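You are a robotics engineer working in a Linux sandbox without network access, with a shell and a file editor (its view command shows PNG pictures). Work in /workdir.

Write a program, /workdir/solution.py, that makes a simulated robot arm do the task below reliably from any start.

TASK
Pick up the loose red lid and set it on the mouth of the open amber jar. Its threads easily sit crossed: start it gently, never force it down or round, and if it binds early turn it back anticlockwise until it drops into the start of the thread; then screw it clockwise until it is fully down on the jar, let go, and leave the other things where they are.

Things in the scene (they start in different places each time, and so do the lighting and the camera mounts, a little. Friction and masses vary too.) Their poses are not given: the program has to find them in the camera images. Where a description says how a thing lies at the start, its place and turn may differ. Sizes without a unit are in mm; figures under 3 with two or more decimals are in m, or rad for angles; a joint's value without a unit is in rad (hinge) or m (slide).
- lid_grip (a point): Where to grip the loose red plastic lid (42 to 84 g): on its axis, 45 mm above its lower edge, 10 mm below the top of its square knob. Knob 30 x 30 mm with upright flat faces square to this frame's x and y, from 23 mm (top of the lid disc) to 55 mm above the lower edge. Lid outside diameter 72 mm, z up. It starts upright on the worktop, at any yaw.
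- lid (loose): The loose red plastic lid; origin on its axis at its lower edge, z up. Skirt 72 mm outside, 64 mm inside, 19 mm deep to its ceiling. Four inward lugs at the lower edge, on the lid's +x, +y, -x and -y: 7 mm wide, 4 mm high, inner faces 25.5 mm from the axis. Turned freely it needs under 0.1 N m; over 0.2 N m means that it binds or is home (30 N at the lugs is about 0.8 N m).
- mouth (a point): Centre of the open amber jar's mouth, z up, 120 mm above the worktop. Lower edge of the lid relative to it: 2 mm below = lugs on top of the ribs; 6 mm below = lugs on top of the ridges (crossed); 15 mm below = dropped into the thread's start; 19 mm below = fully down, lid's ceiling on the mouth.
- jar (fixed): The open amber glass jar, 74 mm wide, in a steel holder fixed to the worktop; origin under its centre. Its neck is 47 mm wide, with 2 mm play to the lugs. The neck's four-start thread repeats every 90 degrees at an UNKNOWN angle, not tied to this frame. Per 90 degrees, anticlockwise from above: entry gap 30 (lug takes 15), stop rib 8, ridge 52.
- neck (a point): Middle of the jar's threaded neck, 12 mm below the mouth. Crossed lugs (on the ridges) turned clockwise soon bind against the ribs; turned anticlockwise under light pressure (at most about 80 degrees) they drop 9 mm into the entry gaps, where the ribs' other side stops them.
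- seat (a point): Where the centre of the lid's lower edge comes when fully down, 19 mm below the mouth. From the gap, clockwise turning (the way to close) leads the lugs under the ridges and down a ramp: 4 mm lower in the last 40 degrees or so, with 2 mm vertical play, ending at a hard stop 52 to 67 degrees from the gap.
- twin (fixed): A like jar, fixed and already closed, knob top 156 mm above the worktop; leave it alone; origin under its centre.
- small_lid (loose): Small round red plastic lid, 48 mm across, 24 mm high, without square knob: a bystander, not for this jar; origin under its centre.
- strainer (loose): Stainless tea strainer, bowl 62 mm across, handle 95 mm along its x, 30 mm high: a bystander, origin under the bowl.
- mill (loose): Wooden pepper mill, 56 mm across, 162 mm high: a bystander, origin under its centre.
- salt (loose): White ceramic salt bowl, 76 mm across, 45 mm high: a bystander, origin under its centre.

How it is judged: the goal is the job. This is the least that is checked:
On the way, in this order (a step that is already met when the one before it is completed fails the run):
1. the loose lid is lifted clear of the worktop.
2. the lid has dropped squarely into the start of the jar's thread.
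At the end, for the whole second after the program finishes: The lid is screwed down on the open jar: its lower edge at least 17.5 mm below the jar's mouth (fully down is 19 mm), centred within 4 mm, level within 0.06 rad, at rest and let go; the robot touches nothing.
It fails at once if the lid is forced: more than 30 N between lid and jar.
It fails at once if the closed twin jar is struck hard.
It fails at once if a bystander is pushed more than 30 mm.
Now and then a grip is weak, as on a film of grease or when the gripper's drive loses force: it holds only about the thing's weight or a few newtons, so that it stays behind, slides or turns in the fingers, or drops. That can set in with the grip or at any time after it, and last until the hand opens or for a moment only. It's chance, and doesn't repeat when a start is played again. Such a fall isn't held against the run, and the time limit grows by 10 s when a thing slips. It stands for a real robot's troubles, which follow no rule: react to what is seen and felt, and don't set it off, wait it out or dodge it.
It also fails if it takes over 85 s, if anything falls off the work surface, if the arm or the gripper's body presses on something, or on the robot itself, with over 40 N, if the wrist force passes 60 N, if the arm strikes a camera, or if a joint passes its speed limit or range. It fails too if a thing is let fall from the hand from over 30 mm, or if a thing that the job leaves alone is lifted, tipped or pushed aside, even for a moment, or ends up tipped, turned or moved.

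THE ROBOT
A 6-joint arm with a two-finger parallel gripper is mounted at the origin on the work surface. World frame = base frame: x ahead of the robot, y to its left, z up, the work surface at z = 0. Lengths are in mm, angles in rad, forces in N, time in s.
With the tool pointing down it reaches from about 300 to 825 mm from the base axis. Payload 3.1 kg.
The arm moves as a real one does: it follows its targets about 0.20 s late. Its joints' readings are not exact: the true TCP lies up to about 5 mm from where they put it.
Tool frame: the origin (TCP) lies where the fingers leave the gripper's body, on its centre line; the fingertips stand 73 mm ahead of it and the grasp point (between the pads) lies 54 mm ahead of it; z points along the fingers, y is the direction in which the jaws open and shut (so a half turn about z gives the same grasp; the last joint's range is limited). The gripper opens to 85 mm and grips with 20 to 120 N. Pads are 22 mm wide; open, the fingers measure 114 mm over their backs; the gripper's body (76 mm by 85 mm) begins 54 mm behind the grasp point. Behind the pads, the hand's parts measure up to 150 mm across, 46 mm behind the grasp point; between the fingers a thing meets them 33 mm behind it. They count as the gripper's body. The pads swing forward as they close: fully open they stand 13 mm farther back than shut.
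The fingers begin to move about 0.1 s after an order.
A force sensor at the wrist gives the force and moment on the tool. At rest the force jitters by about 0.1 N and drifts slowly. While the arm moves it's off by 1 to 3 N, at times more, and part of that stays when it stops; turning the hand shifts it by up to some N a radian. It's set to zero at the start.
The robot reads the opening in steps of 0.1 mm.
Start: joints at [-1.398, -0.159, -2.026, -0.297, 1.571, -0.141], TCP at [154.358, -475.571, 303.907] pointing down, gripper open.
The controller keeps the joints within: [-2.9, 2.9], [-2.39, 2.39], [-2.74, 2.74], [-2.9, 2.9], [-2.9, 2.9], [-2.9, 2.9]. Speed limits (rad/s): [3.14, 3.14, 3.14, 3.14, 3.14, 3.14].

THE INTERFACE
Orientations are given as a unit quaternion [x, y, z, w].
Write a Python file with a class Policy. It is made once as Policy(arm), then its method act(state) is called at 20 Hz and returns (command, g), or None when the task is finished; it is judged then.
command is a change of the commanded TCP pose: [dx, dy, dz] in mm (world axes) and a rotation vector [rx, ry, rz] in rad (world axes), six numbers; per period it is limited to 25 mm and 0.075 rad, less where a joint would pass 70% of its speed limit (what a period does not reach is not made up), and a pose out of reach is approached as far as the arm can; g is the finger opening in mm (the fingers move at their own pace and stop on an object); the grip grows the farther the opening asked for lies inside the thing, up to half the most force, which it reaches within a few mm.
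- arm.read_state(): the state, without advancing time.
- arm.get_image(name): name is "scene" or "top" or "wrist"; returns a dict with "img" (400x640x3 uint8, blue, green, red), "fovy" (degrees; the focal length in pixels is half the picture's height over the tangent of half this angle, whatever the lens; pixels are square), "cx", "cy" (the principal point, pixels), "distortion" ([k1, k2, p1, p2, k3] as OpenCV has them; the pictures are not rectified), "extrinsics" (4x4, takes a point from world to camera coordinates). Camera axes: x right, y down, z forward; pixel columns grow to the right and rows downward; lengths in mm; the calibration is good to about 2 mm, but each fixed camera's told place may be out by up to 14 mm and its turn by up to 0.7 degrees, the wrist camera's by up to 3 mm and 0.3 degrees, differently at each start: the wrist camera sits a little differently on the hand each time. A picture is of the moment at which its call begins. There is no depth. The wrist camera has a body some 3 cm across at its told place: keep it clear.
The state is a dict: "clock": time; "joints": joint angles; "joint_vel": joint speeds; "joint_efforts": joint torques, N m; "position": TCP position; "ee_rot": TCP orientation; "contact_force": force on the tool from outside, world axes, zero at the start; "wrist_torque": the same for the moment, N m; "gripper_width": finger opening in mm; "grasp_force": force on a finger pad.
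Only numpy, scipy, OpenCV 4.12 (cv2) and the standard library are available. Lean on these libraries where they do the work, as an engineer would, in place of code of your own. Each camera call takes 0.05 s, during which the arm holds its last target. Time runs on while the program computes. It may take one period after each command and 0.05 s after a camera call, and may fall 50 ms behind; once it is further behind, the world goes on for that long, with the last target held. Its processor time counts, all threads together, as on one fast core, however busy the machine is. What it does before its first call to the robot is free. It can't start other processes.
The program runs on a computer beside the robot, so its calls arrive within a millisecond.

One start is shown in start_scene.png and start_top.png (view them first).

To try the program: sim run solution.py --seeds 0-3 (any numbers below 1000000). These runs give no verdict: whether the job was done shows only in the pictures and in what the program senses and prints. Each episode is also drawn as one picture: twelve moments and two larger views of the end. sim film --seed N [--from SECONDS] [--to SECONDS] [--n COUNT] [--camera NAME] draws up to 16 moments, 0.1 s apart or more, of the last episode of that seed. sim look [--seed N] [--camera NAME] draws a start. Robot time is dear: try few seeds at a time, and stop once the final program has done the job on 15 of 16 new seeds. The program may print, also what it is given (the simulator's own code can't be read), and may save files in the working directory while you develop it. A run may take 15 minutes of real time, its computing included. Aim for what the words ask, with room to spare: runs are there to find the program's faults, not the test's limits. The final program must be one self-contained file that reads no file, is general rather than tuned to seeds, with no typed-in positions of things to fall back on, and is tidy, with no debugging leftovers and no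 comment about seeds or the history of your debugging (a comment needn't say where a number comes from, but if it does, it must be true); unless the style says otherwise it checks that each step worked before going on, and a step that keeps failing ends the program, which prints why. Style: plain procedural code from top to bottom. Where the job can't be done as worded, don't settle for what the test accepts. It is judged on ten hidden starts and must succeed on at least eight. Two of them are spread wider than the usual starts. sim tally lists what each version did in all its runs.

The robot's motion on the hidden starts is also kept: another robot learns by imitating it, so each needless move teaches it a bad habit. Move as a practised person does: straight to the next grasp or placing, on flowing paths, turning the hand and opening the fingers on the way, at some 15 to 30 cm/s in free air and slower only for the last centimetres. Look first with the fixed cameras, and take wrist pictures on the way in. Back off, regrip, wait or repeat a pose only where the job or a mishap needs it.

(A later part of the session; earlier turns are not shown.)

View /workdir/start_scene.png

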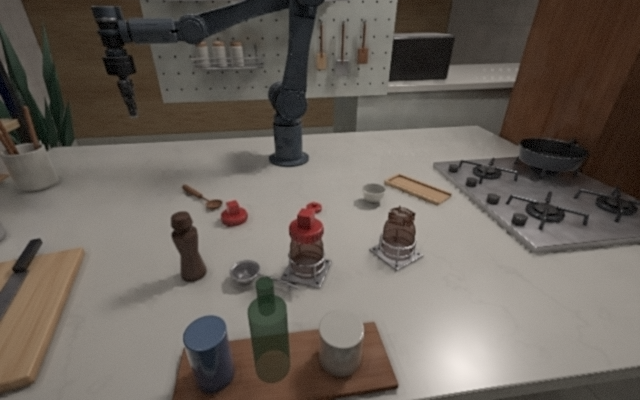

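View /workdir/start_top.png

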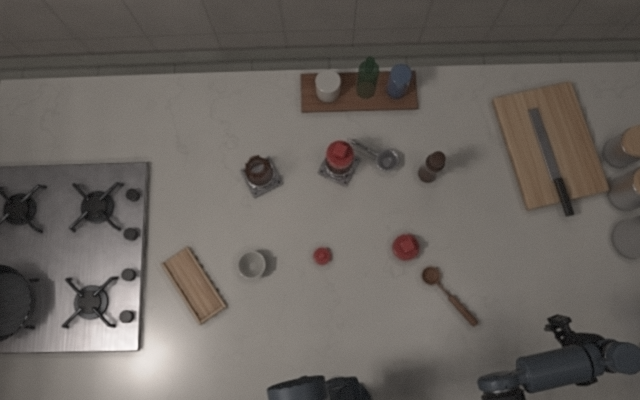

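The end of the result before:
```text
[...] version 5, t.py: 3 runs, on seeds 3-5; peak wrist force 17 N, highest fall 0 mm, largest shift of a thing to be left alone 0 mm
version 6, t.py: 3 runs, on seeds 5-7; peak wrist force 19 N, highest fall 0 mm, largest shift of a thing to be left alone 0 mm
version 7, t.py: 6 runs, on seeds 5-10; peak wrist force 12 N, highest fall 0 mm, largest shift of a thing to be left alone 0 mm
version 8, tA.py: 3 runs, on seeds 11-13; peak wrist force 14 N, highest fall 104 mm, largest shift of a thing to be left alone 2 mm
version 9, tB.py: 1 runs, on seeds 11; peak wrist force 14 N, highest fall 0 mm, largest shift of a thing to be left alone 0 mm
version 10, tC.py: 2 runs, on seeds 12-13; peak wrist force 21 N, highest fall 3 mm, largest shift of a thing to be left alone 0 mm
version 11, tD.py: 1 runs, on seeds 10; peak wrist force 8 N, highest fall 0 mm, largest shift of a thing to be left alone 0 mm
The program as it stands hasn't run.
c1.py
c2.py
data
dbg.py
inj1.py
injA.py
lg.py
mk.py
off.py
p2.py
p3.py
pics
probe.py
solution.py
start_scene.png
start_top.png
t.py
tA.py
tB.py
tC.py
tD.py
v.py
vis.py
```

View /workdir/pics/part_1_11.png

```bash
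cd /workdir && ls -la data | tail -30; ls pics; sim --help 2>&1 | head -30
```

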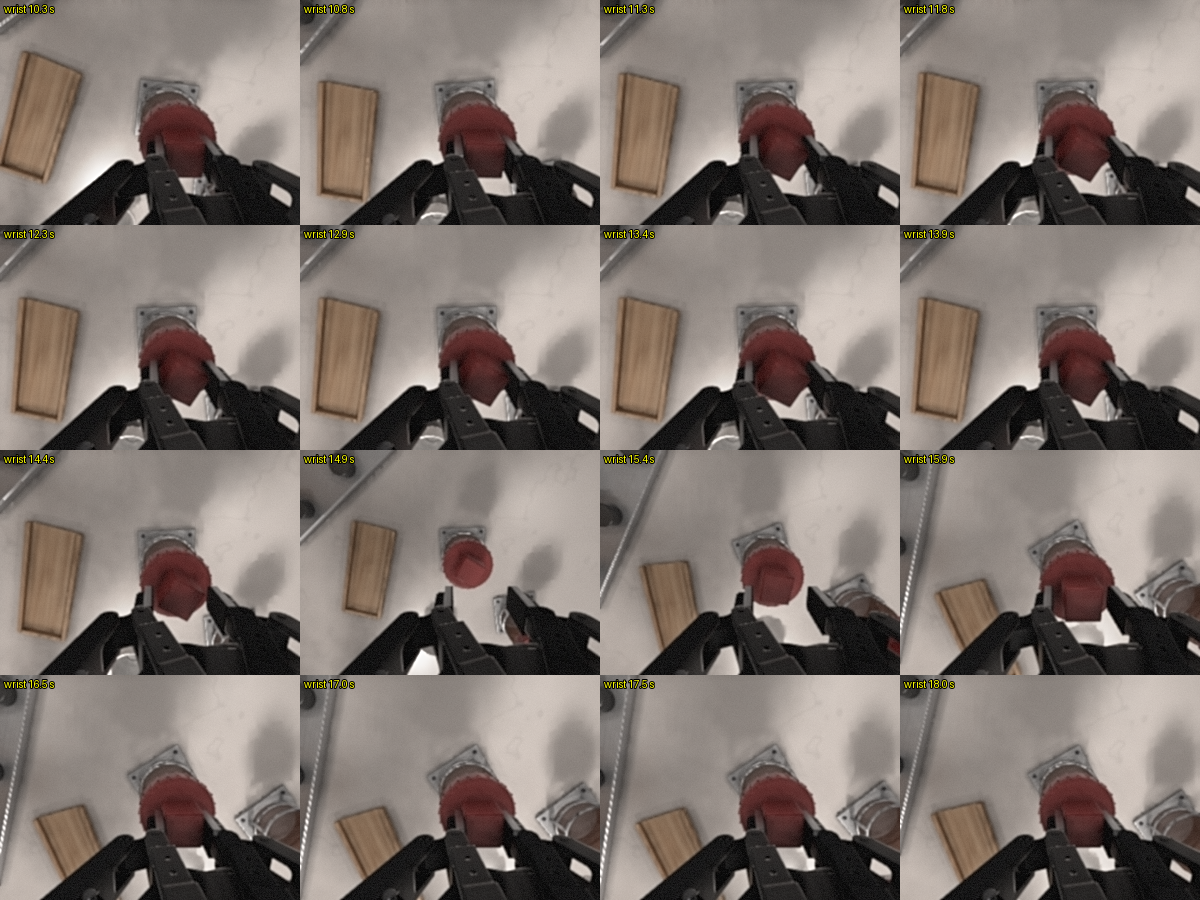

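```text
-rw-r--r-- 1 agent agent 17181824 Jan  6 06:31 r_13.pkl
-rw-r--r-- 1 agent agent 16424259 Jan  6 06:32 r_14.pkl
-rw-r--r-- 1 agent agent 67108864 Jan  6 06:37 r_15.pkl
-rw-r--r-- 1 agent agent 11742177 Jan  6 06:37 r_16.pkl
-rw-r--r-- 1 agent agent 19442749 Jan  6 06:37 r_17.pkl
-rw-r--r-- 1 agent agent 13313644 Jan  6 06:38 r_18.pkl
-rw-r--r-- 1 agent agent 11772407 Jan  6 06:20 r_2.pkl
-rw-r--r-- 1 agent agent  9931447 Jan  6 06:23 r_3.pkl
-rw-r--r-- 1 agent agent 11427281 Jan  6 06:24 r_4.pkl
-rw-r--r-- 1 agent agent 31794265 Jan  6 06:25 r_5.pkl
-rw-r--r-- 1 agent agent 10171414 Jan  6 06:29 r_6.pkl
-rw-r--r-- 1 agent agent 11003108 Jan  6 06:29 r_7.pkl
-rw-r--r-- 1 agent agent 10995662 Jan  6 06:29 r_8.pkl
-rw-r--r-- 1 agent agent 10214377 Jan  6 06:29 r_9.pkl
-rw-r--r-- 1 agent agent  2305800 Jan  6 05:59 start0.pkl
-rw-r--r-- 1 agent agent  2305800 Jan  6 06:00 start1.pkl
-rw-r--r-- 1 agent agent  2305800 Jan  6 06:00 start10.pkl
-rw-r--r-- 1 agent agent  2305800 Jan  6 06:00 start11.pkl
-rw-r--r-- 1 agent agent  2305800 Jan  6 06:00 start12.pkl
-rw-r--r-- 1 agent agent  2305800 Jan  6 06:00 start13.pkl
-rw-r--r-- 1 agent agent  2305800 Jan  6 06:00 start14.pkl
-rw-r--r-- 1 agent agent  2305800 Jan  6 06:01 start15.pkl
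-rw-r--r-- 1 agent agent  2305800 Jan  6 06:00 start2.pkl
-rw-r--r-- 1 agent agent  2305800 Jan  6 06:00 start3.pkl
-rw-r--r-- 1 agent agent  2305800 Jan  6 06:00 start4.pkl
-rw-r--r-- 1 agent agent  2305800 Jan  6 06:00 start5.pkl
-rw-r--r-- 1 agent agent  2305800 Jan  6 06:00 start6.pkl
-rw-r--r-- 1 agent agent  2305800 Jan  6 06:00 start7.pkl
-rw-r--r-- 1 agent agent  2305800 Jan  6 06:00 start8.pkl
-rw-r--r-- 1 agent agent  2305800 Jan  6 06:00 start9.pkl
all_scene0.png
all_scene1.png
all_top0.png
all_top1.png
film_20_0.png
film_20_1.png
film_20_2.png
film_20_3.png
film_21_0.png
film_23_1.png
film_23_2.png
film_26_3.png
film_26_4.png
film_26_5.png
film_29_5.png
film_29_6.png
film_29_7.png
film_35_10.png
film_35_5.png
film_35_6.png
film_35_7.png
film_35_8.png
film_35_9.png
film_38_11.png
film_38_12.png
film_38_13.png
film_39_11.png
film_41_12.png
film_41_13.png
film_42_10.png
look_1.png
look_2.png
look_3.png
look_4.png
part_0_11.png
part_1_11.png
z.png
z13.png
usage: sim [-h] {run,look,film,tally} ...

positional arguments:
  {run,look,film,tally}

options:
  -h, --help            show this help message and exit
```

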